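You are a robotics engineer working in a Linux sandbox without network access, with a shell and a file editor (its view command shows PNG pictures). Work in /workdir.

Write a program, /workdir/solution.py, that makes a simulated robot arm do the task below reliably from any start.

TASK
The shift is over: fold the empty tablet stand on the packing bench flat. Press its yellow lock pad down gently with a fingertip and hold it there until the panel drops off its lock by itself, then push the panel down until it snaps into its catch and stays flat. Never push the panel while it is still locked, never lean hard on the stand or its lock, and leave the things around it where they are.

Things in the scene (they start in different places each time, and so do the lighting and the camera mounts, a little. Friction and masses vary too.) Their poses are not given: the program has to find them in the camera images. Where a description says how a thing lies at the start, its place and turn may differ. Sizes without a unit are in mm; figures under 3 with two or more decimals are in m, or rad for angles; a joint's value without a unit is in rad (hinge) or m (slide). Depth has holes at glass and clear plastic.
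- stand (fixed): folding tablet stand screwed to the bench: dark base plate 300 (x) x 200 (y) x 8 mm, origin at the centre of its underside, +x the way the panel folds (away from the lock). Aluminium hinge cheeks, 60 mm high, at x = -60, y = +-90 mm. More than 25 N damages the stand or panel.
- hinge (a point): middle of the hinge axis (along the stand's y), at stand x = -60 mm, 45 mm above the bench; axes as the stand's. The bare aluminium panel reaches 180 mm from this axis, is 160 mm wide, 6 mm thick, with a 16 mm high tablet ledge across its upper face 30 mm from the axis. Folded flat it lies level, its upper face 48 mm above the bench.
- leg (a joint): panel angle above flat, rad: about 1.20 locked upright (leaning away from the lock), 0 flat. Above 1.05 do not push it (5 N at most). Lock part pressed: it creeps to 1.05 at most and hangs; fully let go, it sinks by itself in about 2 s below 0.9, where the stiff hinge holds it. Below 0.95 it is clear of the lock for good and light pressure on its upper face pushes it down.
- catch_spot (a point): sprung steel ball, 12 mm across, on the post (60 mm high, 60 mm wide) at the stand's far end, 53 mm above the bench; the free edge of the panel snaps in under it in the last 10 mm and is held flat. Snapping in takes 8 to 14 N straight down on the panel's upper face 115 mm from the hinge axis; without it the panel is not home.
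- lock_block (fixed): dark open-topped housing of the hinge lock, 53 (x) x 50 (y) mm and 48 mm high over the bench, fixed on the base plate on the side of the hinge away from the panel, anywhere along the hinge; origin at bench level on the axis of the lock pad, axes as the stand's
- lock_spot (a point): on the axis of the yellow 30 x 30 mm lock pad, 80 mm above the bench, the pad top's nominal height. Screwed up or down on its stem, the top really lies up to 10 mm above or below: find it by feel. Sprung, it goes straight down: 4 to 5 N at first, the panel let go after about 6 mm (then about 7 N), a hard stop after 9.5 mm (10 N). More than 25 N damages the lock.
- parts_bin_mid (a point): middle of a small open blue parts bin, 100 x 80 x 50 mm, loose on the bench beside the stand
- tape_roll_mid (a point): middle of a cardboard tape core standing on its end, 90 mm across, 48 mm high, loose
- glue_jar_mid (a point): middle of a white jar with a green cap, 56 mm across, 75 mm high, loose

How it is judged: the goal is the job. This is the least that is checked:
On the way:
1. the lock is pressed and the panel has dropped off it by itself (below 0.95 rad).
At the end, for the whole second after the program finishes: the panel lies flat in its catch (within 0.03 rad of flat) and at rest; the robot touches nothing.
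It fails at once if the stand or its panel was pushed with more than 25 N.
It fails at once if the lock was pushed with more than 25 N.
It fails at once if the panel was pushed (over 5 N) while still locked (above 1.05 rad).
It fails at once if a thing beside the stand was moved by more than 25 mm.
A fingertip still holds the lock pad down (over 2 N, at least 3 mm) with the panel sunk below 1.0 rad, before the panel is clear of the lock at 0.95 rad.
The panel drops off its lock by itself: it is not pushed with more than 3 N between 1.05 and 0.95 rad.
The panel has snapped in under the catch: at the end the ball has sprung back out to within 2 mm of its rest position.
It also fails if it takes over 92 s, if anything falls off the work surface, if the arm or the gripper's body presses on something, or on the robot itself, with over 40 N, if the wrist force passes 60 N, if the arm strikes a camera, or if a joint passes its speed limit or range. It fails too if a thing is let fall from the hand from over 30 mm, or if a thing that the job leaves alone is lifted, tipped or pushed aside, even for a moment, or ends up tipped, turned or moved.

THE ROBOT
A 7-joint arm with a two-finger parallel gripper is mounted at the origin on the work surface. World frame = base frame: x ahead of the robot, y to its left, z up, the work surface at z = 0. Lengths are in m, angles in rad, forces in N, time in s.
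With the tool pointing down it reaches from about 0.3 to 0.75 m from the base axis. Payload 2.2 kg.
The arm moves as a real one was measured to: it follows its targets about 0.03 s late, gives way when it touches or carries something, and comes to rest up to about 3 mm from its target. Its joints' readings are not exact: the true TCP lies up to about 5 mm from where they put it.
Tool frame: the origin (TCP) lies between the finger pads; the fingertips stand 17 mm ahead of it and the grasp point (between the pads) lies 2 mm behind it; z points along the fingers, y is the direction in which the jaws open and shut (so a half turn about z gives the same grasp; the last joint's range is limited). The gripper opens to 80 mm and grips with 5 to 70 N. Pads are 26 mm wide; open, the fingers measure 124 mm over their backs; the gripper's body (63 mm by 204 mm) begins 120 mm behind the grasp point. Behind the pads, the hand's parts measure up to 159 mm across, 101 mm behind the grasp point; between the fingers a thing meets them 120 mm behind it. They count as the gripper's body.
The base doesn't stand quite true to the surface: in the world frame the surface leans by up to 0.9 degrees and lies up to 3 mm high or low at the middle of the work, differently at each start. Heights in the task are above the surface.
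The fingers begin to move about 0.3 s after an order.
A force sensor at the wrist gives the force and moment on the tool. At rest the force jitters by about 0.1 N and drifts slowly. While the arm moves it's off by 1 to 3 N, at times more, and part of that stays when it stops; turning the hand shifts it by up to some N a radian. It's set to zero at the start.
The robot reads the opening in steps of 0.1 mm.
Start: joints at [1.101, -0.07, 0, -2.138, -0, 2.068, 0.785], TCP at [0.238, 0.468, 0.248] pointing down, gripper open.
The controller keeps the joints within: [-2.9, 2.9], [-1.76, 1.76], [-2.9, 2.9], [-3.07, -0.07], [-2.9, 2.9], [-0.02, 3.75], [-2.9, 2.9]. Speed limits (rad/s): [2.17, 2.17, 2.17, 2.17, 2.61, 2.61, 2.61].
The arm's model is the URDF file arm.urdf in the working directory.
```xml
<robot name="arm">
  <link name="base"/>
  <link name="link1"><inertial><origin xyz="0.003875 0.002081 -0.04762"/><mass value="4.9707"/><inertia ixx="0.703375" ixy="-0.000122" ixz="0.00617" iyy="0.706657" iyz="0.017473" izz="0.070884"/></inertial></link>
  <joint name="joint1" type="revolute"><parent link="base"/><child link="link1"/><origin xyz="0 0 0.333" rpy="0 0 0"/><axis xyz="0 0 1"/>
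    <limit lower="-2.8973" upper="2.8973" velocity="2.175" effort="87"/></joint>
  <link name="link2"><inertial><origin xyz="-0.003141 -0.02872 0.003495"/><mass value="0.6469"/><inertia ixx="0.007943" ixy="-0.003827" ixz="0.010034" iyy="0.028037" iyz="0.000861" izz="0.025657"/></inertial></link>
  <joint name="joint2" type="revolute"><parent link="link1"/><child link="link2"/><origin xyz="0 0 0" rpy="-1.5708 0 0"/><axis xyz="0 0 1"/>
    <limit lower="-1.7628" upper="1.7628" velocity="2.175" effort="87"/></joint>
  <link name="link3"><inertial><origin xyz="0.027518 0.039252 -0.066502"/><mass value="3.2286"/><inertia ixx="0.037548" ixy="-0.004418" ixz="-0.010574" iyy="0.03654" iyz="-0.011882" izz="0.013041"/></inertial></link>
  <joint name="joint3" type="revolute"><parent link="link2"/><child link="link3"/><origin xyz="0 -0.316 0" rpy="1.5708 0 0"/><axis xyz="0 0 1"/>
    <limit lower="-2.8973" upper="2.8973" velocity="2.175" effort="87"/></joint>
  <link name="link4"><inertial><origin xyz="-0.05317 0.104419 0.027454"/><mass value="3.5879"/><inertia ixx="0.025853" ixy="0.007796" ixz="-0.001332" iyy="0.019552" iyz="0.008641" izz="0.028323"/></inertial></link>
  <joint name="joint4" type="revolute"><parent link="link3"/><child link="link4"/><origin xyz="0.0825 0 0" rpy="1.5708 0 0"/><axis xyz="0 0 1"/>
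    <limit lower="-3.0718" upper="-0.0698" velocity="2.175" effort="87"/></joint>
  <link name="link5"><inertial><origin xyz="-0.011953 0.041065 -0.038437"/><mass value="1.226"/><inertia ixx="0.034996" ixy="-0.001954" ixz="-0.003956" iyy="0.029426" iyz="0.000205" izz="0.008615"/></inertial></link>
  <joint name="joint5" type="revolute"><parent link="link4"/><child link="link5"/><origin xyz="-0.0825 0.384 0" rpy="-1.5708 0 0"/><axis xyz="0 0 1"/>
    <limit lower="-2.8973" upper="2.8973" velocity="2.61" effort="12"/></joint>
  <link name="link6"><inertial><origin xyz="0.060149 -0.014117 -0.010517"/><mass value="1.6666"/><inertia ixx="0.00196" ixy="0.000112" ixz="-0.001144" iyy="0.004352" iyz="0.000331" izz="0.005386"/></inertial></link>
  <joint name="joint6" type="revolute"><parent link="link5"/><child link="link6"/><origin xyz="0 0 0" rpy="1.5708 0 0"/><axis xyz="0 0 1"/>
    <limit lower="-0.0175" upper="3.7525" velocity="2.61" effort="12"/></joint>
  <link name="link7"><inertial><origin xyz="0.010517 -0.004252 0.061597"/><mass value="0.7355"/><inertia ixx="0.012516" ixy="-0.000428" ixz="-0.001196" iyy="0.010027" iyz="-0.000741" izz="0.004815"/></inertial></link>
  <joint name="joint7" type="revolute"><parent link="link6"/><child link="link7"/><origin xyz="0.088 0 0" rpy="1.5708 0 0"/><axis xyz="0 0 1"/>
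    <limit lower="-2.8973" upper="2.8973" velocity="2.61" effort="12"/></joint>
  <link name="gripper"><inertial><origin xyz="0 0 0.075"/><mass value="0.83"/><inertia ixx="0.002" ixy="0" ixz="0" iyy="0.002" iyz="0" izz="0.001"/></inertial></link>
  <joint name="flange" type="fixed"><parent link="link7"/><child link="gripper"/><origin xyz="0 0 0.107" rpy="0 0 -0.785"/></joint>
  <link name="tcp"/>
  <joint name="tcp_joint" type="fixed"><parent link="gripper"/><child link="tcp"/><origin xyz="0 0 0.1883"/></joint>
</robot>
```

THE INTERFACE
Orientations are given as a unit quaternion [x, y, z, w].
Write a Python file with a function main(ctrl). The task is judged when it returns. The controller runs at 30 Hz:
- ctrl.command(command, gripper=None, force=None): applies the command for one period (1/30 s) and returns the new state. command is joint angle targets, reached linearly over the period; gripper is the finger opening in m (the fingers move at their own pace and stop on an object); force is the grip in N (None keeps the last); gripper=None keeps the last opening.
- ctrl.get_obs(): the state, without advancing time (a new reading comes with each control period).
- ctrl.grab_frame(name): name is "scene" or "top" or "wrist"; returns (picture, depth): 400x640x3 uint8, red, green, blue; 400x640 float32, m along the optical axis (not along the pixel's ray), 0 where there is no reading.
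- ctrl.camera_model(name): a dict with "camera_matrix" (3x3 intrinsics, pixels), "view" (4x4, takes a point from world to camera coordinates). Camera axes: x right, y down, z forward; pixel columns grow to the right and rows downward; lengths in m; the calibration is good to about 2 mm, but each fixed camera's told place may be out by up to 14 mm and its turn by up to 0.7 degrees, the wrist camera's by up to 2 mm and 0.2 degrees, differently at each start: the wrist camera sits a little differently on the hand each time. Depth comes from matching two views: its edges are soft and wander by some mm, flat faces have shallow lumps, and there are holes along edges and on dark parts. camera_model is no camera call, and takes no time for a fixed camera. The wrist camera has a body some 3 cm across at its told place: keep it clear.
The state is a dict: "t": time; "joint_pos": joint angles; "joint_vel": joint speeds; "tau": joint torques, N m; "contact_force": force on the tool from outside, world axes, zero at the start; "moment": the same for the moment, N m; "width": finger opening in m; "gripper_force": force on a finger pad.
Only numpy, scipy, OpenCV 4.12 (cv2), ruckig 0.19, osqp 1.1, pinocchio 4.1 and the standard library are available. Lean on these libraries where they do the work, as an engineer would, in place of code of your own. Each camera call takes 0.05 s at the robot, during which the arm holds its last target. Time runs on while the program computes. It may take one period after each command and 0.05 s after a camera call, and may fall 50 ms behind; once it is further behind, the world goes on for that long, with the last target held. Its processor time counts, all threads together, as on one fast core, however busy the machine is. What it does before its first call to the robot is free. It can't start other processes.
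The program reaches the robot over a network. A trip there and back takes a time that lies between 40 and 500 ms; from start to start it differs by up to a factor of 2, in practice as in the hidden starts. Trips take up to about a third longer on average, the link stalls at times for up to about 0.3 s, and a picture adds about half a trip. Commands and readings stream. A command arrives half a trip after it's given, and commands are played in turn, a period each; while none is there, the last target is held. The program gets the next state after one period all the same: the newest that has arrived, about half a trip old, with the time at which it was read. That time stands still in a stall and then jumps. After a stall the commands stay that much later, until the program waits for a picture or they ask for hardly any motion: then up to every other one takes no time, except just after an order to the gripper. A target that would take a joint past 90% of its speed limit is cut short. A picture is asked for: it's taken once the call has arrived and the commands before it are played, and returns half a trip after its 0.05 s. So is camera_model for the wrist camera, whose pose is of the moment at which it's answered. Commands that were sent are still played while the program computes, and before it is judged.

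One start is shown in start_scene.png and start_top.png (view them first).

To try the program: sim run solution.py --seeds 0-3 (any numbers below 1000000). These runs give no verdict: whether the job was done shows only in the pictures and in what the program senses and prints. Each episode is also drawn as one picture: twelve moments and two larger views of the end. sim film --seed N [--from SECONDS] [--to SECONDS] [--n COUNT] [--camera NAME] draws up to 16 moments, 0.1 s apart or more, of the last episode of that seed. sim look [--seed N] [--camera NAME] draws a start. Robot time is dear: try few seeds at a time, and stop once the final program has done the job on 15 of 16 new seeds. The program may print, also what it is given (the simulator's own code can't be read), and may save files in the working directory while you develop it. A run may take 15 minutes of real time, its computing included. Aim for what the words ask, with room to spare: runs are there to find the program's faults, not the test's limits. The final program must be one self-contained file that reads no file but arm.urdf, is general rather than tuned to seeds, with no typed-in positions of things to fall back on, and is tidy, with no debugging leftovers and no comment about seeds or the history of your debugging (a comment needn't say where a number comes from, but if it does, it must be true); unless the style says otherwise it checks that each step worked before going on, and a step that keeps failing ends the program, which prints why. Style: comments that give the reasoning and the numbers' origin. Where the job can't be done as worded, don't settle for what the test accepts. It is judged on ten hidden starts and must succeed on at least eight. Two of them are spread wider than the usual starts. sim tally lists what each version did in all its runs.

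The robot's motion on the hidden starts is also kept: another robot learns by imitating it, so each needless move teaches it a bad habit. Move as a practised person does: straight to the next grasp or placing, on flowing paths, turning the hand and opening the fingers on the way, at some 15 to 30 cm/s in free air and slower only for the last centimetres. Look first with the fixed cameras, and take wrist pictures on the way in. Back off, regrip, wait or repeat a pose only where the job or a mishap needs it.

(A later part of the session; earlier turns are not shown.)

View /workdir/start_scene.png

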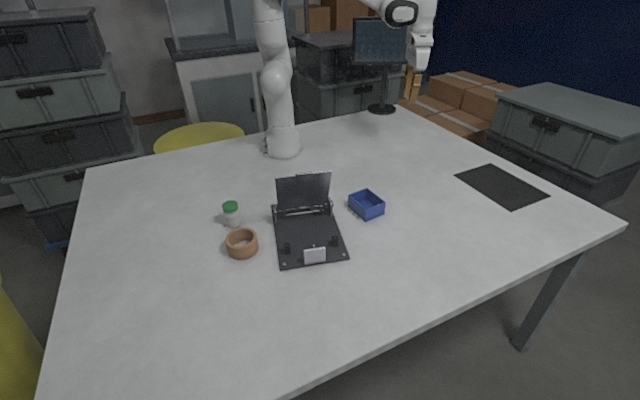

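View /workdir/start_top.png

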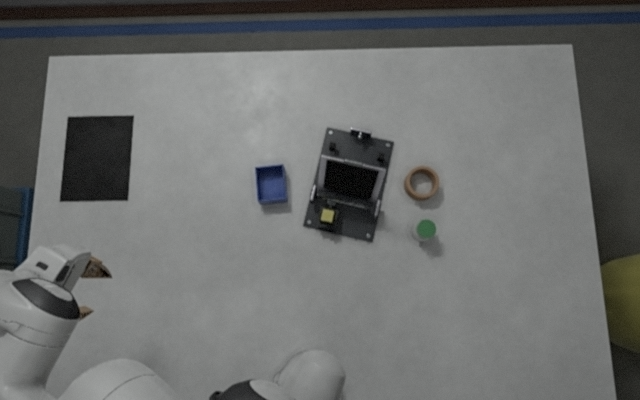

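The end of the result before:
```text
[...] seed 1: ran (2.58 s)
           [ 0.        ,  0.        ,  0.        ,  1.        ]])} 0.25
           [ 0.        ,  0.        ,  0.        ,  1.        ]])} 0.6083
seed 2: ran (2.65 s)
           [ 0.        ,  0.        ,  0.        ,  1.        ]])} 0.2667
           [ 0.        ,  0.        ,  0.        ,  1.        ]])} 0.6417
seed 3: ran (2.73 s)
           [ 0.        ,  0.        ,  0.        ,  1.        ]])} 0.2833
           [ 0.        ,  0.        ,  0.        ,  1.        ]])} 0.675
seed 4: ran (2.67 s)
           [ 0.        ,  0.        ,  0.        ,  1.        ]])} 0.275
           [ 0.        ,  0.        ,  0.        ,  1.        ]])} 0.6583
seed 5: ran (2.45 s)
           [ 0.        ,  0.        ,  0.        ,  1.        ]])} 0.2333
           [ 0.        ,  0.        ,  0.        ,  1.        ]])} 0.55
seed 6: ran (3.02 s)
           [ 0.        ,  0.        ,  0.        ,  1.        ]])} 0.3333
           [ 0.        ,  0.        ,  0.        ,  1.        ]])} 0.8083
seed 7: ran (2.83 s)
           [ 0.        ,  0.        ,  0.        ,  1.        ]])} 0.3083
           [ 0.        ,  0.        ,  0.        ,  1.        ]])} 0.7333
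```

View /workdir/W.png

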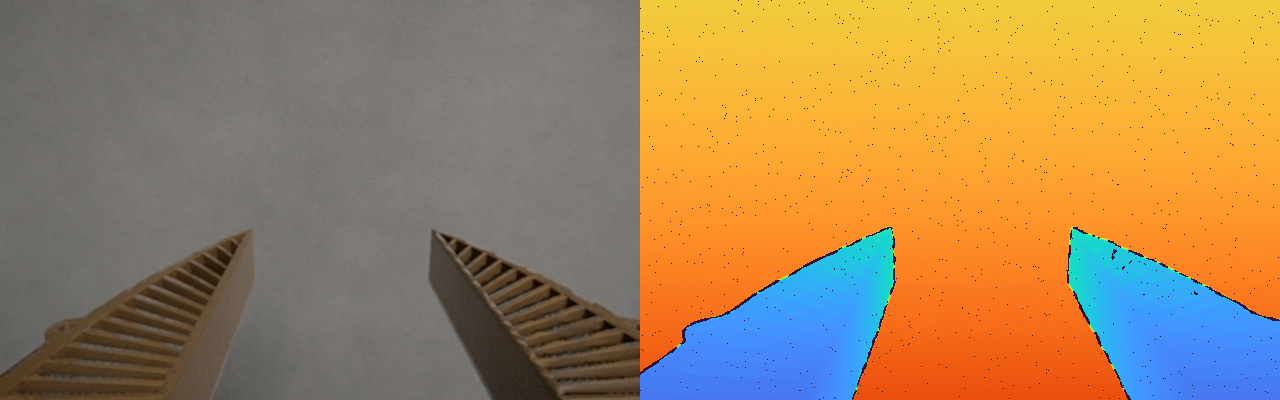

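```bash
cd /workdir; cat > p.py <<'E'
import pickle,glob,numpy as np,cv2
from scipy import ndimage as ndi
np.set_printoptions(precision=4,suppress=True,linewidth=200)
def cloud(de,K,V):
    v,u=np.mgrid[:400,:640]
    return np.stack([(u-K[0,2])/K[0,0]*de,(v-K[1,2])/K[1,1]*de,de],-1)@V[:3,:3].T+V[:3,3]
def plane(P,tols):
    k=np.ones(len(P),bool)
    for t in tols:
        c=P[k].mean(0);n=np.linalg.eigh(np.cov((P[k]-c).T))[1][:,0];n*=np.sign(n[2]);k=abs((P-c)@n)<t
    return c,n,k
for f in sorted(glob.glob('data/s*.pkl')):
    d=pickle.load(open(f,'rb'));im,de,m=d['top'];V=np.linalg.inv(m['view']);K=m['camera_matrix']
    P=cloud(de,K,V);r=np.hypot(P[...,0],P[...,1])
    w=(de>0)&(r>.2)&(r<.9)&(P[...,0]>0.1)
    c,n,k=plane(P[w&(abs(P[...,2])<.04)][::7],[.015,.008,.005,.005]);H=(P-c)@n
    hsv=cv2.cvtColor(im,cv2.COLOR_RGB2HSV)
    y=w&(hsv[...,0]>18)&(hsv[...,0]<38)&(hsv[...,1]>80)&(hsv[...,2]>60)&(H>.04)&(H<.11)
    L,N=ndi.label(y);s=np.bincount(L.ravel())[1:];y=L==s.argmax()+1
    pad=np.median(P[y],0)
    pm=w&(H>.11)&(H<.2)&(np.linalg.norm(P[...,:2]-pad[:2],axis=-1)<.22)
    pc,pn,k=plane(P[pm],[.015,.008,.005,.005])
    x=-(pn-n*(pn@n));x/=np.linalg.norm(x);yy=np.cross(n,x)
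    ang=np.arccos(pn@n);Q=P[pm][k]
    lo,hi=np.percentile(Q@yy,[2,98])
    hx=pc@x-((pc-c)@n-.045-.003*np.cos(ang))/np.tan(ang)+.003*np.sin(ang)
    print(n,c[2].round(4),s,np.median(hsv[y],0),pad,'padH %.3f'%np.median(H[y]),'ang %.3f yaw %.1f rad %.1f w %.3f padx %.4f pady %.4f'%(ang,np.degrees(np.arctan2(x[1],x[0])),np.degrees(np.arctan2(pad[1],pad[0])),hi-lo,pad@x-hx,pad@yy-(lo+hi)/2))
    # plate
    g=cv2.cvtColor(im,cv2.COLOR_RGB2GRAY);dk=(g<.62*np.median(g[w]))
    L,N=ndi.label(dk);v,u=np.nonzero(ndi.binary_dilation(y,iterations=5));lab=np.bincount(L[v,u])[1:].argmax()+1
    v,u=np.nonzero(L==lab);R=np.stack([(u-K[0,2])/K[0,0],(v-K[1,2])/K[1,1],np.ones(len(u))],-1)@V[:3,:3].T
    t=((c+.008*n-V[:3,3])@n)/(R@n);G=V[:3,3]+R*t[:,None]
    print('    ',cv2.minAreaRect((G[:,:2]*1000).astype(np.float32)))
E
python p.py
```

```text
[-0.0075 -0.0133  0.9999] 0.0087 [103] [ 24.  96. 133.] [0.4842 0.0715 0.0928] padH 0.082 ang 1.199 yaw -9.2 rad 8.4 w 0.149 padx -0.0543 pady 0.0183
     ((601.588134765625, 30.699066162109375), (208.9186248779297, 313.20379638671875), 80.74857330322266)
[ 0.0161 -0.0099  0.9998] -0.0059 [ 4  2  1 76  1  1  1  1] [ 28.  94. 155.] [0.3851 0.1833 0.0687] padH 0.071 ang 1.199 yaw 31.0 rad 25.5 w 0.149 padx -0.0557 pady -0.0064
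     ((489.52459716796875, 251.00106811523438), (317.4766845703125, 202.80722045898438), 31.082799911499023)
[-0.0123  0.0032  0.9999] 0.0049 [  1 117   1   1   1] [ 22.  95. 142.] [ 0.4644 -0.1201  0.077 ] padH 0.072 ang 1.183 yaw 15.3 rad -14.5 w 0.146 padx -0.0512 pady -0.0051
     ((573.9901123046875, -88.25460815429688), (320.5998840332031, 203.7464141845703), 15.367518424987793)
[ 0.003  -0.0108  0.9999] 0.0089 [96  2  1  1] [ 26.  95. 140.] [0.4299 0.0603 0.0982] padH 0.088 ang 1.189 yaw 15.7 rad 8.0 w 0.149 padx -0.0518 pady 0.0304
     ((547.5806884765625, 62.14381408691406), (316.3026123046875, 207.5792999267578), 16.323394775390625)
[ 0.0009 -0.0137  0.9999] -0.0061 [102   2   2   1   1] [ 24.   94.  137.5] [0.4171 0.1234 0.0846] padH 0.088 ang 1.182 yaw 19.4 rad 16.5 w 0.146 padx -0.0520 pady -0.0115
     ((519.9630126953125, 168.45852661132812), (327.3492736816406, 206.55465698242188), 18.184858322143555)
[-0.0161 -0.0113  0.9998] -0.0005 [ 1  1  1 79  1  1  1  1] [ 25.  92. 154.] [0.4355 0.0744 0.0797] padH 0.079 ang 1.187 yaw -35.8 rad 9.7 w 0.149 padx -0.0549 pady 0.0294
     ((514.94287109375, -11.692703247070312), (218.9559326171875, 315.21539306640625), 56.93930435180664)
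[0.0128 0.0011 0.9999] -0.0062 [114   1   1] [ 23.  93. 158.] [ 0.4431 -0.03    0.0719] padH 0.078 ang 1.188 yaw -21.1 rad -3.9 w 0.148 padx -0.0522 pady -0.0060
     ((555.76708984375, -64.32818603515625), (201.8842010498047, 310.4290466308594), 68.81046295166016)
[0.0091 0.0055 0.9999] 0.0078 [ 1 64] [ 25.  95. 113.] [0.4461 0.0075 0.0793] padH 0.072 ang 1.184 yaw -10.8 rad 1.0 w 0.147 padx -0.0524 pady 0.0105
     ((564.188232421875, -19.89996337890625), (210.8893280029297, 318.6592712402344), 79.78417205810547)
```

```bash
cd /workdir; cat > solution.py <<'E'
import cv2
import numpy as np
import pinocchio as pin
from ruckig import InputParameter, Ruckig, Trajectory
from scipy import ndimage
from scipy.interpolate import BPoly
from scipy.spatial.transform import Rotation

DT = 1 / 30
UP = np.array([0.0, 0.0, 1.0])
HINGE_HEIGHT = 0.045
PANEL_LENGTH = 0.180
PANEL_HALF_THICKNESS = 0.003
TIP_AHEAD = 0.017
TIP_HALF_WIDTH = 0.013
FREE_SPEED=0.28
PUSH_RADIUS=0.14

class Failure(Exception):
    pass

def point_cloud(depth, intrinsics, pose):
    v, u = np.indices(depth.shape)
    x = (u - intrinsics[0, 2]) / intrinsics[0, 0] * depth
    y = (v - intrinsics[1, 2]) / intrinsics[1, 1] * depth
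    points = np.stack([x, y, depth], -1) @ pose[:3, :3].T + pose[:3, 3]
    points[depth <= 0] = np.nan
    return points

def fit_plane(points, tolerances):
    inliers = points[::1 + len(points) // 4000]
    points = inliers
    for tolerance in tolerances:
        if len(inliers) < 50:
            raise Failure("too few depth points to fit a plane")
        centre = inliers.mean(0)
        normal = np.linalg.eigh(np.cov(inliers.T))[1][:, 0]
        inliers = points[abs((points - centre) @ normal) < tolerance]
    return centre, normal * np.sign(normal[2]), inliers

def yellow_patch(picture, allowed):
    hsv = cv2.cvtColor(cv2.blur(picture,(3,3)), cv2.COLOR_RGB2HSV)
    labels, count = ndimage.label(allowed & (cv2.inRange(hsv, (15, 55, 45), (40, 255, 255)) > 0))
    if count == 0:
        raise Failure("no yellow")
    return labels == 1 + np.bincount(labels.ravel())[1:].argmax()

class Stand:
    def __init__(self, hinge, axes, pad):
        self.hinge, self.axes, self.pad = hinge, axes, pad
    def local(self, points):
        return (points - self.hinge) @ self.axes
    def world(self, local):
        return self.hinge + np.asarray(local) @ self.axes.T
    @property
    def yaw(self):
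        return np.arctan2(self.axes[1, 0], self.axes[0, 0])

def stand_from_panel(points, bench, up, pad):
    centre, normal, inliers = fit_plane(points, (0.015, 0.008, 0.005, 0.005))
    angle = np.arccos(normal @ up)
    y = np.cross(normal, up); y /= np.linalg.norm(y)
    x = np.cross(y, up)
    mid = centre - PANEL_HALF_THICKNESS * normal
    rise = (mid - bench) @ up - HINGE_HEIGHT
    hinge = mid - rise * (up + x / np.tan(angle))
    hinge += y * (np.percentile(inliers @ y, [2, 98]).mean() - hinge @ y)
    print('angle',angle)
    return Stand(hinge, np.column_stack([x, y, up]), pad)

def find_stand(picture, points):
    reach = np.hypot(points[..., 0], points[..., 1])
    area = (reach > 0.2) & (reach < 0.9) & (points[..., 0] > 0.1)
    bench, up, _ = fit_plane(points[area & (abs(points[..., 2]) < 0.04)], (0.015, 0.008, 0.005, 0.005))
    height = (points - bench) @ up
    pad = np.median(points[yellow_patch(picture, area & (height > 0.05) & (height < 0.11))], 0)
    near = np.linalg.norm(points[..., :2] - pad[:2], axis=-1) < 0.22
    s=stand_from_panel(points[near & (height > 0.11) & (height < 0.20)], bench, up, pad)
    dz=bench[2]+((bench-s.hinge)[:2]@up[:2])/up[2]
    s.hinge[2]-=dz; s.pad[2]-=dz
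    return s

def refine_stand(stand, picture, points):
    l=stand.local(points); h=l[...,2]+HINGE_HEIGHT
    off=(abs(l[...,1])>0.125)|(l[...,0]<-0.115)
    bench, up, _ = fit_plane(points[off&(abs(h)<0.012)], (0.005,0.003,0.003))
    near=np.linalg.norm(points-stand.pad,axis=-1)<0.055
    m=yellow_patch(picture,near)
    P=points[m]; top=np.median(P@up); P=P[abs(P@up-top)<0.003]
    pad=P.mean(0)
    r=np.hypot(l[...,0],l[...,2])
    s=stand_from_panel(points[(abs(l[...,1])<0.1)&(h>0.105)&(h<0.2)&(l[...,0]>-0.02)],bench,up,pad)
    print('refine',up,s.hinge-stand.hinge,s.pad-stand.pad,s.yaw-stand.yaw,s.local(pad),m.sum())
    return s

class Arm:
    def __init__(self, ctrl):
        self.model = pin.buildModelFromUrdf("arm.urdf")
        self.data = self.model.createData()
        self.frame = self.model.getFrameId("tcp")
        self.ctrl = ctrl
        self.state = ctrl.get_obs()
        self.q = np.array(self.state["joint_pos"])
        pose = self.tip_pose(self.q)
        self.target = pose[:3, 3]
        self.yaw = np.arctan2(pose[1, 0], pose[0, 0])
        camera = ctrl.camera_model("wrist")
        self.intrinsics = camera["camera_matrix"]
        self.camera_mount = np.linalg.inv(camera["view"] @ pose)
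    def tip_pose(self, q):
        pin.framesForwardKinematics(self.model, self.data, q)
        pose = self.data.oMf[self.frame].homogeneous.copy()
        pose[:3, 3] += TIP_AHEAD * pose[:3, 2]
        return pose
    @property
    def tip(self): return self.tip_pose(np.array(self.state["joint_pos"]))[:3,3]
    def step(self, target, yaw=None, gripper=None):
        self.target = np.array(target)
        if yaw is not None: self.yaw = yaw
        R = Rotation.from_euler("xz", [np.pi, self.yaw]).as_matrix()
        tcp = self.target + TIP_AHEAD * UP
        q = self.q.copy()
        for _ in range(3):
            J = pin.computeFrameJacobian(self.model, self.data, q, self.frame, pin.LOCAL_WORLD_ALIGNED)
            pin.framesForwardKinematics(self.model, self.data, q)
            now = self.data.oMf[self.frame]
            e = np.r_[tcp - now.translation, pin.log3(R @ now.rotation.T)]
            free=[0,1,3,4,5,6]
            q[free] += np.linalg.solve(J[:,free], e)
        self.q = q
        self.state = self.ctrl.command(q, gripper)
    def look(self):
        picture, depth = self.ctrl.grab_frame("wrist")
        self.state = self.ctrl.get_obs()
        pose = self.tip_pose(np.array(self.state["joint_pos"])) @ self.camera_mount
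        return picture, point_cloud(depth, self.intrinsics, pose)

def timed(points, speed, v0=0.0, v1=0.0):
    s = np.r_[0, np.cumsum(np.linalg.norm(np.diff(points[:,:3], axis=0), axis=1))]
    job = InputParameter(1)
    job.current_velocity, job.target_position, job.target_velocity = [v0], [s[-1]], [v1]
    job.max_velocity, job.max_acceleration, job.max_jerk = [speed], [0.7], [5.0]
    tr = Trajectory(1)
    Ruckig(1).calculate(job, tr)
    n = int(np.ceil(tr.duration / DT))
    at = [tr.at_time(t)[0][0] for t in np.linspace(0, tr.duration, n + 1)[1:]]
    return np.column_stack([np.interp(at, s, c) for c in points.T])

def bezier(*controls):
    return BPoly(np.array(controls)[:, None, :], [0, 1])(np.linspace(0, 1, 100))

def on_panel(stand, angle):
    c,s=np.cos(angle),np.sin(angle)
    return stand.world([PUSH_RADIUS*c-0.003*s-TIP_HALF_WIDTH,0,PUSH_RADIUS*s+0.003*c])

def main(ctrl):
    arm = Arm(ctrl)
    cam = ctrl.camera_model("top")
    picture, depth = ctrl.grab_frame("top")
    stand = find_stand(picture, point_cloud(depth, cam["camera_matrix"], np.linalg.inv(cam["view"])))
    hover = stand.pad - 0.01*stand.axes[:,0]; hover[2]=0.22
    path = timed(bezier(np.r_[arm.target, arm.yaw], np.r_[hover, stand.yaw]), FREE_SPEED)
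    for i,p in enumerate(path): arm.step(p[:3], p[3], 0.0 if i==0 else None)
    stand = refine_stand(stand, *arm.look())
    print('hinge',stand.hinge,'pad',stand.pad,'sag',arm.tip-arm.target)
    for p in timed(bezier(arm.target, stand.pad+0.06*UP, stand.pad+0.008*UP), 0.2,0,0.008): arm.step(p)
    while arm.state['contact_force'][2]<13 and arm.target[2]>stand.pad[2]-0.02:
        arm.step(arm.target-0.008*DT*UP)
    for i in range(6):
        arm.look()
        ctrl.grab_frame('scene')
        for _ in range(3): arm.step(arm.target)
    goal=on_panel(stand,1.0)
    for p in timed(bezier(arm.target, arm.target+0.06*UP,on_panel(stand,1.25), goal), 0.2,0,0.03): arm.step(p)
    a=1.0
    while np.linalg.norm(arm.state['contact_force'])<16 and a>-0.06:
        a-=(0.03 if a>0.8 else 0.06 if a>0.12 else 0.006)*DT/PUSH_RADIUS
        arm.step(on_panel(stand,a))
    for _ in range(10): arm.step(arm.target)
    for p in timed(bezier(arm.target, arm.target+0.06*UP), 0.2): arm.step(p)
    arm.look()
E
cat > wrap.txt <<'E'

_main=main
def main(ctrl):
    import pickle,time
    log=dict(cmd=[],frames=[],models={})
    class C:
        def command(s,q,gripper=None,force=None):
            st=ctrl.command(q,gripper,force); log['cmd'].append((np.array(q),st)); return st
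        def get_obs(s): return ctrl.get_obs()
        def grab_frame(s,n):
            r=ctrl.grab_frame(n); log['frames'].append((n,r[0],r[1],ctrl.get_obs(),len(log['cmd']))); return r
        def camera_model(s,n):
            r=ctrl.camera_model(n); log['models'][n]=(r,ctrl.get_obs()); return r
    try: _main(C())
    finally:
        name=f'data/r{time.time_ns()}.pkl'; print('LOG',name); pickle.dump(log,open(name,'wb'))
E
cat solution.py wrap.txt > dev.py; sim run dev.py --seeds 0-1 | tee run.log
```

```text
seed 0: ran (23.57 s)
  peaks (forces smoothed over 0.04 s; joint_speed as a share of its limit): {'wrist_N': 18.85, 'joint_speed': 0.32}
  printed:
    angle 1.1892441333123234
    angle 1.1967534890010114
    refine [-0.00121155 -0.01919367  0.99981505] [-0.007727    0.00318232  0.00481332] [-0.00845628  0.00181847  0.00798642] -0.0025076887293998817 [-0.05351371  0.03254238  0.04374065] 1792
    hinge [0.48019174 0.04858715 0.04981604] pad [0.41968637 0.06412364 0.09378972] sag [-0.00094516 -0.00013207 -0.00068097]
    LOG data/r1799220214167486987.pkl
seed 1: ran (22.38 s)
  peaks (forces smoothed over 0.04 s; joint_speed as a share of its limit): {'wrist_N': 18.09, 'joint_speed': 0.32}
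  printed:
    angle 1.1851251052776033
    angle 1.1962687831383576
    refine [ 0.01261236 -0.00928145  0.99987738] [ 0.01015684 -0.01247723  0.00306828] [ 0.00943016 -0.01492891  0.00509666] -0.00819894853647174 [-0.05358973 -0.0057931   0.02520598] 1734
    hinge [0.43757381 0.20408447 0.04807647] pad [0.39466164 0.17165551 0.07352581] sag [-1.34192011e-04 -9.60934870e-05 -7.20361939e-04]
    LOG data/r1799220213331552949.pkl
seed 0 drawn, picture: /workdir/pics/film_10_0.png
seed 1 drawn, picture: /workdir/pics/film_10_1.png
2 run
```

```bash
cd /workdir; python -c "import matplotlib" ; cat > an.py <<'E'
import pickle,sys,re,numpy as np,cv2,solution as S,pinocchio as pin
np.set_printoptions(precision=1,suppress=True,linewidth=200)
m=pin.buildModelFromUrdf('arm.urdf');dd=m.createData()
def tip(q):
    pin.framesForwardKinematics(m,dd,np.array(q));T=dd.oMf[m.getFrameId('tcp')].homogeneous.copy();T[:3,3]+=.017*T[:3,2];return T
def logs(f='run.log'): return [pickle.load(open(x,'rb')) for x in re.findall(r'LOG (\S+)',open(f).read())]
if __name__=='__main__':
    L=logs()[int(sys.argv[1])];a,b,st=map(int,sys.argv[2:5])
    for i,(q,s) in list(enumerate(L['cmd']))[a:b:st]:
        print(i,'%.2f'%s['t'],tip(q)[:3,3]*1e3,tip(s['joint_pos'])[:3,3]*1e3,s['contact_force'])
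    F=[f[1] for f in L['frames'] if f[0]=='wrist'];F=[F[0],F[1],F[-2],F[-1]]
    cv2.imwrite('W.png',np.vstack([np.hstack(F[:2]),np.hstack(F[2:])])[...,::-1])
E
python an.py 0 0 1000 3
```

View /workdir/pics/film_10_0.png

View /workdir/W.png

```text
0 0.57 [237.3 467.2 230.3] [237.3 467.2 230.3] [-0.  -0.1 -0. ]
3 0.67 [238.1 465.5 230.3] [237.3 467.2 230.3] [-0.1  0.   0. ]
6 0.77 [241.2 458.5 230.1] [237.3 467.2 230.3] [-0.1 -0.   0. ]
9 0.87 [247.  445.3 229.7] [237.3 466.8 229.9] [-0.2 -0.1  0. ]
12 0.97 [255.6 426.  229.3] [238.3 464.8 229. ] [-0.9  0.9 -0.6]
15 1.06 [266.3 401.9 228.6] [242.  457.9 228.7] [-0.7  2.  -0.2]
18 1.17 [277.5 376.7 228. ] [250.  441.2 228.9] [ 0.1  1.  -0.5]
21 1.27 [288.7 351.5 227.4] [259.9 419.3 228.9] [-0.3  1.  -0.1]
24 1.37 [299.9 326.3 226.7] [271.2 393.5 228.3] [ 0.7  1.6 -0.9]
27 1.47 [311.1 301.1 226.1] [282.6 367.5 227.7] [ 1.4 -0.5 -0.4]
30 1.56 [322.3 275.9 225.5] [292.3 344.7 227. ] [0.6 0.3 0.2]
33 1.67 [333.5 250.8 224.8] [304.1 317.7 226.2] [ 2.1 -0.8  0. ]
36 1.77 [344.7 225.6 224.2] [315.4 292.3 225.5] [ 1.8  0.7 -0.8]
39 1.87 [355.9 200.4 223.6] [326.5 267.1 224.9] [ 2.8 -0.9 -0.1]
42 1.97 [367.1 175.2 222.9] [337.5 242.  224.2] [ 3.4 -1.6 -0.3]
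45 2.07 [378.3 150.  222.3] [348.5 216.8 223.4] [ 3.  -1.7 -0.5]
48 2.17 [389.5 124.8 221.6] [359.6 191.5 222.8] [ 2.6 -1.4 -0.5]
51 2.27 [400.2 100.7 221. ] [370.7 166.3 222.1] [ 3.1 -1.1  0.5]
54 2.37 [408.8  81.4 220.6] [381.4 140.9 221.8] [ 3.2 -1.8 -0.4]
57 2.47 [414.7  68.2 220.2] [391.5 115.4 221.3] [ 3.6 -2.1  0.1]
60 2.56 [417.8  61.2 220. ] [400.9  93.5 220.3] [ 4.  -3.2  0.3]
63 2.67 [418.5  59.5 220. ] [410.4  73.6 219.4] [ 4.7 -3.7 -0.4]
66 3.17 [418.5  59.5 219.8] [417.6  59.4 219.3] [ 4.5 -2.8 -0.4]
69 3.27 [418.6  59.7 216.5] [417.6  59.4 219.3] [ 4.5 -2.7 -0.3]
72 3.38 [418.8  60.4 207. ] [417.6  59.4 219.3] [ 4.5 -2.8 -0.3]
75 3.47 [419.   61.3 191.1] [417.6  59.4 219.3] [ 4.4 -2.6  0. ]
78 3.57 [419.2  62.3 172. ] [417.5  59.4 216.8] [ 4.2 -3.3  1.3]
81 3.67 [419.4  63.1 152.6] [417.3  59.5 205.1] [ 3.5 -3.2  1.2]
84 3.77 [419.6  63.7 133.4] [417.2  60.2 186.3] [ 4.4 -3.5  0.8]
87 3.88 [419.7  64.  116.9] [417.5  61.5 165.2] [ 4.8 -2.3 -0.1]
90 3.98 [419.7  64.1 106.6] [417.8  62.3 145.8] [ 4.  -2.9 -0.2]
93 4.08 [419.7  64.1 102.5] [417.9  62.6 127.4] [ 4.6 -3.3  0.4]
96 4.17 [419.7  64.1 101.5] [418.1  62.8 111.2] [ 4.1 -3.5 -1.1]
99 4.28 [419.7  64.1 100.7] [418.9  63.  101.9] [ 4.4 -2.8 -1.2]
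102 4.38 [419.7  64.1  99.9] [419.4  63.1 100.5] [ 4.1 -2.7 -0.2]
105 4.47 [419.7  64.1  99.1] [419.5  63.1 100.6] [ 4.  -2.8 -0.6]
108 4.58 [419.7  64.1  98.3] [419.4  63.1 100.5] [ 4.2 -2.8 -0.3]
111 4.67 [419.7  64.1  97.5] [419.   63.  100.1] [ 3.9 -2.9 -0.2]
114 4.78 [419.7  64.1  96.7] [419.   63.   99.2] [ 4.  -3.1 -0.1]
117 4.87 [419.7  64.1  95.9] [419.   63.   98.3] [ 4.2 -3.  -0.1]
120 4.97 [419.7  64.1  95.1] [419.1  63.   97.4] [ 4.1 -2.9 -0.4]
123 5.08 [419.7  64.1  94.3] [419.1  63.   96.7] [ 4.2 -3.  -0.2]
126 5.17 [419.7  64.1  93.5] [419.   63.   95.9] [ 3.9 -3.2 -0. ]
129 5.28 [419.7  64.1  92.7] [419.1  63.   95.1] [ 4.1 -3.1  0. ]
132 5.37 [419.7  64.1  91.9] [419.1  63.   94.3] [ 4.2 -2.7  0.1]
135 5.47 [419.7  64.1  91.1] [419.1  63.   93.6] [ 3.8 -2.9  1.3]
138 5.58 [419.7  64.1  90.3] [419.2  63.   93.5] [ 3.5 -3.   2.4]
141 5.67 [419.7  64.1  89.5] [419.2  63.   93.3] [ 3.2 -3.1  4.3]
144 5.78 [419.7  64.1  88.7] [419.2  63.   93.1] [ 3.  -3.2  4.8]
147 5.87 [419.7  64.1  87.9] [419.2  63.   92.4] [ 3.  -3.1  5.1]
150 5.97 [419.7  64.1  87.1] [419.2  63.   91.5] [ 2.8 -3.3  5.6]
153 6.08 [419.7  64.1  86.3] [419.3  63.   90.9] [ 2.9 -2.8  5.2]
156 6.17 [419.7  64.1  85.5] [419.3  63.1  90. ] [ 2.9 -2.9  5.3]
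159 6.28 [419.7  64.1  84.7] [419.4  63.   89.1] [ 2.8 -3.   5.4]
162 6.38 [419.7  64.1  83.9] [419.3  63.1  88.5] [ 3.  -2.9  5.8]
165 6.47 [419.7  64.1  83.1] [419.4  63.1  88. ] [ 2.5 -2.9  6.7]
168 6.58 [419.7  64.1  82.3] [419.4  63.1  87.4] [ 2.3 -3.1  6.9]
171 6.67 [419.7  64.1  81.5] [419.4  63.1  86.7] [ 2.3 -2.9  7.4]
174 6.78 [419.7  64.1  80.7] [419.4  63.1  86. ] [ 2.1 -3.   7.6]
177 6.88 [419.7  64.1  79.9] [419.4  63.1  85.4] [ 2.  -2.9  8.1]
180 6.97 [419.7  64.1  79.1] [419.5  63.1  84.8] [ 1.9 -3.   8.6]
183 7.08 [419.7  64.1  78.3] [419.5  63.1  84.1] [ 1.8 -3.1  8.9]
186 7.17 [419.7  64.1  77.5] [419.5  63.1  83.4] [ 1.3 -3.  10.7]
189 7.28 [419.7  64.1  76.7] [419.6  63.1  83.4] [ 1.1 -3.1 11.5]
192 7.38 [419.7  64.1  75.9] [419.6  63.1  83.3] [ 0.8 -3.2 13.4]
195 8.29 [419.7  64.1  75.9] [419.8  63.1  83. ] [-0.5 -3.3 18. ]
198 9.22 [419.7  64.1  75.9] [419.8  63.1  83. ] [-0.5 -3.4 18.1]
201 10.14 [419.7  64.1  75.9] [419.8  63.1  83. ] [-0.6 -3.3 18.2]
204 11.07 [419.7  64.1  75.9] [419.8  63.1  83. ] [-0.5 -3.3 18.1]
207 11.99 [419.7  64.1  75.9] [419.8  63.1  83. ] [-0.4 -3.3 18.2]
210 12.91 [419.7  64.1  75.9] [419.8  63.1  83. ] [-0.5 -3.4 18.1]
213 13.01 [419.7  64.1  76.7] [419.8  63.1  83. ] [-0.4 -3.4 18.2]
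216 13.11 [420.   64.1  82.1] [419.8  63.1  83. ] [-0.4 -3.3 18.1]
219 13.21 [422.3  63.8  94.1] [419.8  63.1  83. ] [-0.4 -3.3 18.1]
222 13.31 [429.3  63.1 110.5] [419.9  63.1  83.1] [-0.7 -3.5 16. ]
225 13.41 [440.5  62.1 126.6] [419.9  63.1  85. ] [ 0.5 -3.1  6.4]
228 13.51 [454.3  61.  140.6] [422.4  63.5  95.4] [ 2.6 -2.1 -1.9]
231 13.60 [470.   60.  152.4] [431.6  63.8 112.6] [ 3.6 -2.2 -0.8]
234 13.71 [487.2  59.3 162.1] [444.1  62.2 132.3] [ 3.5 -2.8  0.3]
237 13.81 [505.4  59.3 169.1] [457.9  60.5 145.9] [ 3.  -3.5  0.9]
240 13.91 [522.   60.2 172. ] [474.   59.7 155.8] [ 3.6 -3.6  0.3]
243 14.01 [532.4  61.7 171.4] [491.9  59.3 164.3] [ 3.9 -3.1  0.8]
246 14.11 [536.9  62.8 170. ] [510.2  59.2 170.8] [ 4.5 -2.8  1.4]
249 14.21 [539.4  63.5 168.6] [526.1  60.3 172.5] [ 5.6 -2.8  1. ]
252 14.31 [541.8  64.2 167. ] [535.5  61.4 169.5] [ 5.4 -2.4  0.1]
255 14.41 [544.2  65.  165.3] [537.8  62.  167.3] [ 4.7 -3.1 -0.5]
258 14.51 [546.6  65.7 163.6] [538.9  62.8 167.8] [ 4.  -2.8  0.8]
261 14.61 [548.9  66.4 161.8] [540.7  63.5 166.8] [ 4.2 -3.1  0.4]
264 14.71 [551.2  67.1 160. ] [543.5  64.  164.1] [ 4.1 -2.9 -0.1]
267 14.81 [553.4  67.8 158.1] [546.2  64.8 161.9] [ 4.5 -2.6  0.3]
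270 14.91 [555.6  68.4 156.2] [548.3  65.5 160.7] [ 3.9 -3.1 -0.2]
273 15.01 [557.8  69.1 154.2] [550.4  66.2 159.1] [ 3.9 -3.   0. ]
276 15.11 [559.9  69.7 152.2] [552.7  66.9 156.9] [ 4.  -2.6  0.3]
279 15.21 [564.  71. 148.] [555.   67.5 154.8] [ 4.1 -3.   0.2]
282 15.31 [568.   72.2 143.6] [557.1  68.2 153. ] [ 4.  -3.  -0.2]
285 15.40 [571.7  73.4 139.1] [559.1  68.8 151.1] [ 3.8 -3.1  0.5]
288 15.50 [575.3  74.5 134.4] [562.9  70.  147.3] [ 4.2 -3.1  0.7]
291 15.61 [578.6  75.6 129.5] [567.7  71.6 141.3] [ 4.9 -2.8  0.1]
294 15.71 [581.8  76.6 124.5] [571.5  72.7 136.5] [ 4.8 -2.7  0.5]
297 15.81 [584.7  77.5 119.4] [574.9  73.7 132.3] [ 4.1 -2.9  0.3]
300 15.91 [587.5  78.4 114.1] [578.   74.8 127.6] [ 4.4 -2.3 -0.3]
303 16.01 [590.   79.3 108.7] [581.2  75.8 122.3] [ 3.9 -2.7  0.6]
306 16.11 [592.3  80.  103.2] [584.   76.7 117.1] [ 3.9 -3.   1. ]
309 16.21 [594.3  80.7  97.7] [586.5  77.5 112.4] [ 3.7 -3.5  1. ]
312 16.31 [596.2  81.4  92. ] [588.9  78.2 107.2] [ 3.5 -3.6  1.5]
315 16.41 [597.7  81.9  86.2] [591.3  78.9 101.5] [ 3.5 -3.5  1.6]
318 16.51 [599.1  82.4  80.4] [593.3  79.6  95.9] [ 4.  -2.9  1.6]
321 16.61 [600.2  82.9  74.5] [595.1  80.1  90.3] [ 3.9 -3.3  1.4]
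324 16.71 [601.1  83.2  68.6] [596.7  80.6  84.6] [ 3.7 -2.9  1.6]
327 16.81 [601.2  83.3  68. ] [598.   81.1  78.8] [ 4.1 -3.4  2. ]
330 16.91 [601.2  83.3  67.4] [599.1  81.4  73. ] [ 4.2 -3.8  1.7]
333 17.01 [601.3  83.3  66.8] [599.9  81.7  67.6] [ 4.2 -4.1  1. ]
336 17.11 [601.4  83.4  66.2] [600.2  81.8  66.3] [ 3.8 -2.9  1.2]
339 17.21 [601.4  83.4  65.6] [600.7  82.3  66.8] [ 4.4 -2.7  0.2]
342 17.31 [601.5  83.4  65. ] [600.6  82.5  66.6] [ 4.1 -2.8  0.2]
345 17.41 [601.5  83.4  64.4] [600.6  82.5  66.3] [ 4.4 -3.2  0.7]
348 17.51 [601.6  83.5  63.8] [600.6  82.5  66. ] [ 4.2 -3.3  0.8]
351 17.61 [601.7  83.5  63.2] [600.7  82.5  65.4] [ 4.1 -2.8  0.7]
354 17.71 [601.7  83.5  62.6] [600.8  82.5  64.8] [ 3.5 -3.   2.2]
357 17.81 [601.8  83.6  62. ] [600.8  82.5  64.8] [ 3.5 -2.9  2.5]
360 17.91 [601.8  83.6  61.4] [600.8  82.5  64.6] [ 3.4 -2.9  3.3]
363 18.01 [601.8  83.6  60.8] [600.8  82.5  64.5] [ 3.2 -3.   4.5]
366 18.11 [601.9  83.6  60.2] [600.9  82.5  64.4] [ 3.  -3.   5.5]
369 18.21 [601.9  83.7  59.6] [600.9  82.5  64.2] [ 2.7 -3.   6.2]
372 18.31 [602.   83.7  59. ] [600.9  82.5  64.1] [ 2.5 -3.3  7.4]
375 18.41 [602.   83.7  58.4] [600.9  82.5  63.9] [ 2.5 -3.3  7.6]
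378 18.51 [602.   83.7  57.8] [600.9  82.5  63.2] [ 2.6 -3.2  7.7]
381 18.60 [602.1  83.7  57.2] [601.   82.5  62.4] [ 2.6 -3.   7.1]
384 18.71 [602.1  83.8  56.6] [601.1  82.6  61.3] [ 3.  -2.9  6. ]
387 18.81 [602.1  83.8  56. ] [601.2  82.6  60.1] [ 3.7 -2.6  4.6]
390 18.91 [602.1  83.8  55.4] [601.3  82.6  58.5] [ 4.6 -3.2  2.2]
393 19.00 [602.1  83.8  54.8] [601.3  82.6  56.7] [ 4.2 -3.3 -0. ]
396 19.11 [602.2  83.8  54.2] [601.1  82.7  55.1] [ 4.3 -2.9 -0.1]
399 19.21 [602.2  83.8  53.6] [601.3  82.7  55. ] [ 4.3 -2.6  0. ]
402 19.31 [602.2  83.9  53. ] [601.2  82.7  54.7] [ 4.  -2.7 -0. ]
405 19.41 [602.2  83.9  52.4] [601.3  82.8  54.3] [ 3.5 -2.9  1.9]
408 19.51 [602.2  83.9  51.8] [601.3  82.7  54.3] [ 3.6 -2.9  2. ]
411 19.61 [602.2  83.9  51.2] [601.3  82.7  54.2] [ 3.5 -2.7  3. ]
414 19.71 [602.2  83.9  50.6] [601.3  82.7  54.1] [ 3.2 -2.9  4.2]
417 19.81 [602.2  83.9  50. ] [601.3  82.7  54. ] [ 3.1 -2.9  5.1]
420 19.91 [602.2  83.9  49.4] [601.3  82.7  53.9] [ 2.8 -3.   6.1]
423 20.01 [602.2  83.9  48.8] [601.3  82.8  53.8] [ 2.4 -3.   7.1]
426 20.11 [602.2  83.9  48.2] [601.3  82.8  53.7] [ 2.4 -3.1  8.2]
429 20.21 [602.2  84.   47.6] [601.3  82.7  53.6] [ 2.  -3.   9.2]
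432 20.31 [602.2  84.   47. ] [601.3  82.7  53.6] [ 1.7 -3.1 10.2]
435 20.41 [602.2  84.   46.4] [601.3  82.7  53.5] [ 1.5 -3.2 11.3]
438 20.51 [602.1  84.   45.8] [601.3  82.7  53.4] [ 1.4 -3.3 12.1]
441 20.61 [602.1  84.   45.2] [601.3  82.8  53.3] [ 1.2 -3.4 13.2]
444 20.71 [602.1  84.   45. ] [601.3  82.8  53.2] [ 1.  -3.3 14.1]
447 20.81 [602.1  84.   45. ] [601.3  82.8  53.1] [ 0.5 -3.5 15.3]
450 20.91 [602.1  84.   45. ] [601.3  82.8  53.1] [ 0.3 -3.5 16.2]
453 21.01 [602.1  84.   45.1] [601.3  82.8  53.1] [ 0.3 -3.5 16.1]
456 21.11 [602.1  84.   46.8] [601.3  82.8  53.1] [ 0.4 -3.6 16.2]
459 21.21 [602.1  84.   54.1] [601.3  82.8  53.1] [ 0.3 -3.5 16.1]
462 21.31 [602.1  84.   67.3] [601.3  82.8  53.1] [ 0.3 -3.5 16.1]
465 21.41 [602.1  84.   82.8] [601.5  82.8  53.5] [ 0.2 -3.2 11.3]
468 21.51 [602.1  84.   96. ] [602.1  82.9  55.6] [ 4.  -2.5 -2. ]
471 21.61 [602.1  84.  103.3] [603.9  83.3  66.1] [ 4.4 -2.1 -2.3]
474 21.71 [602.1  84.  105. ] [603.8  83.3  86.6] [ 4.2 -2.9  0.3]
Traceback (most recent call last):
  File "<string>", line 1, in <module>
    import matplotlib
ModuleNotFoundError: No module named 'matplotlib'
```

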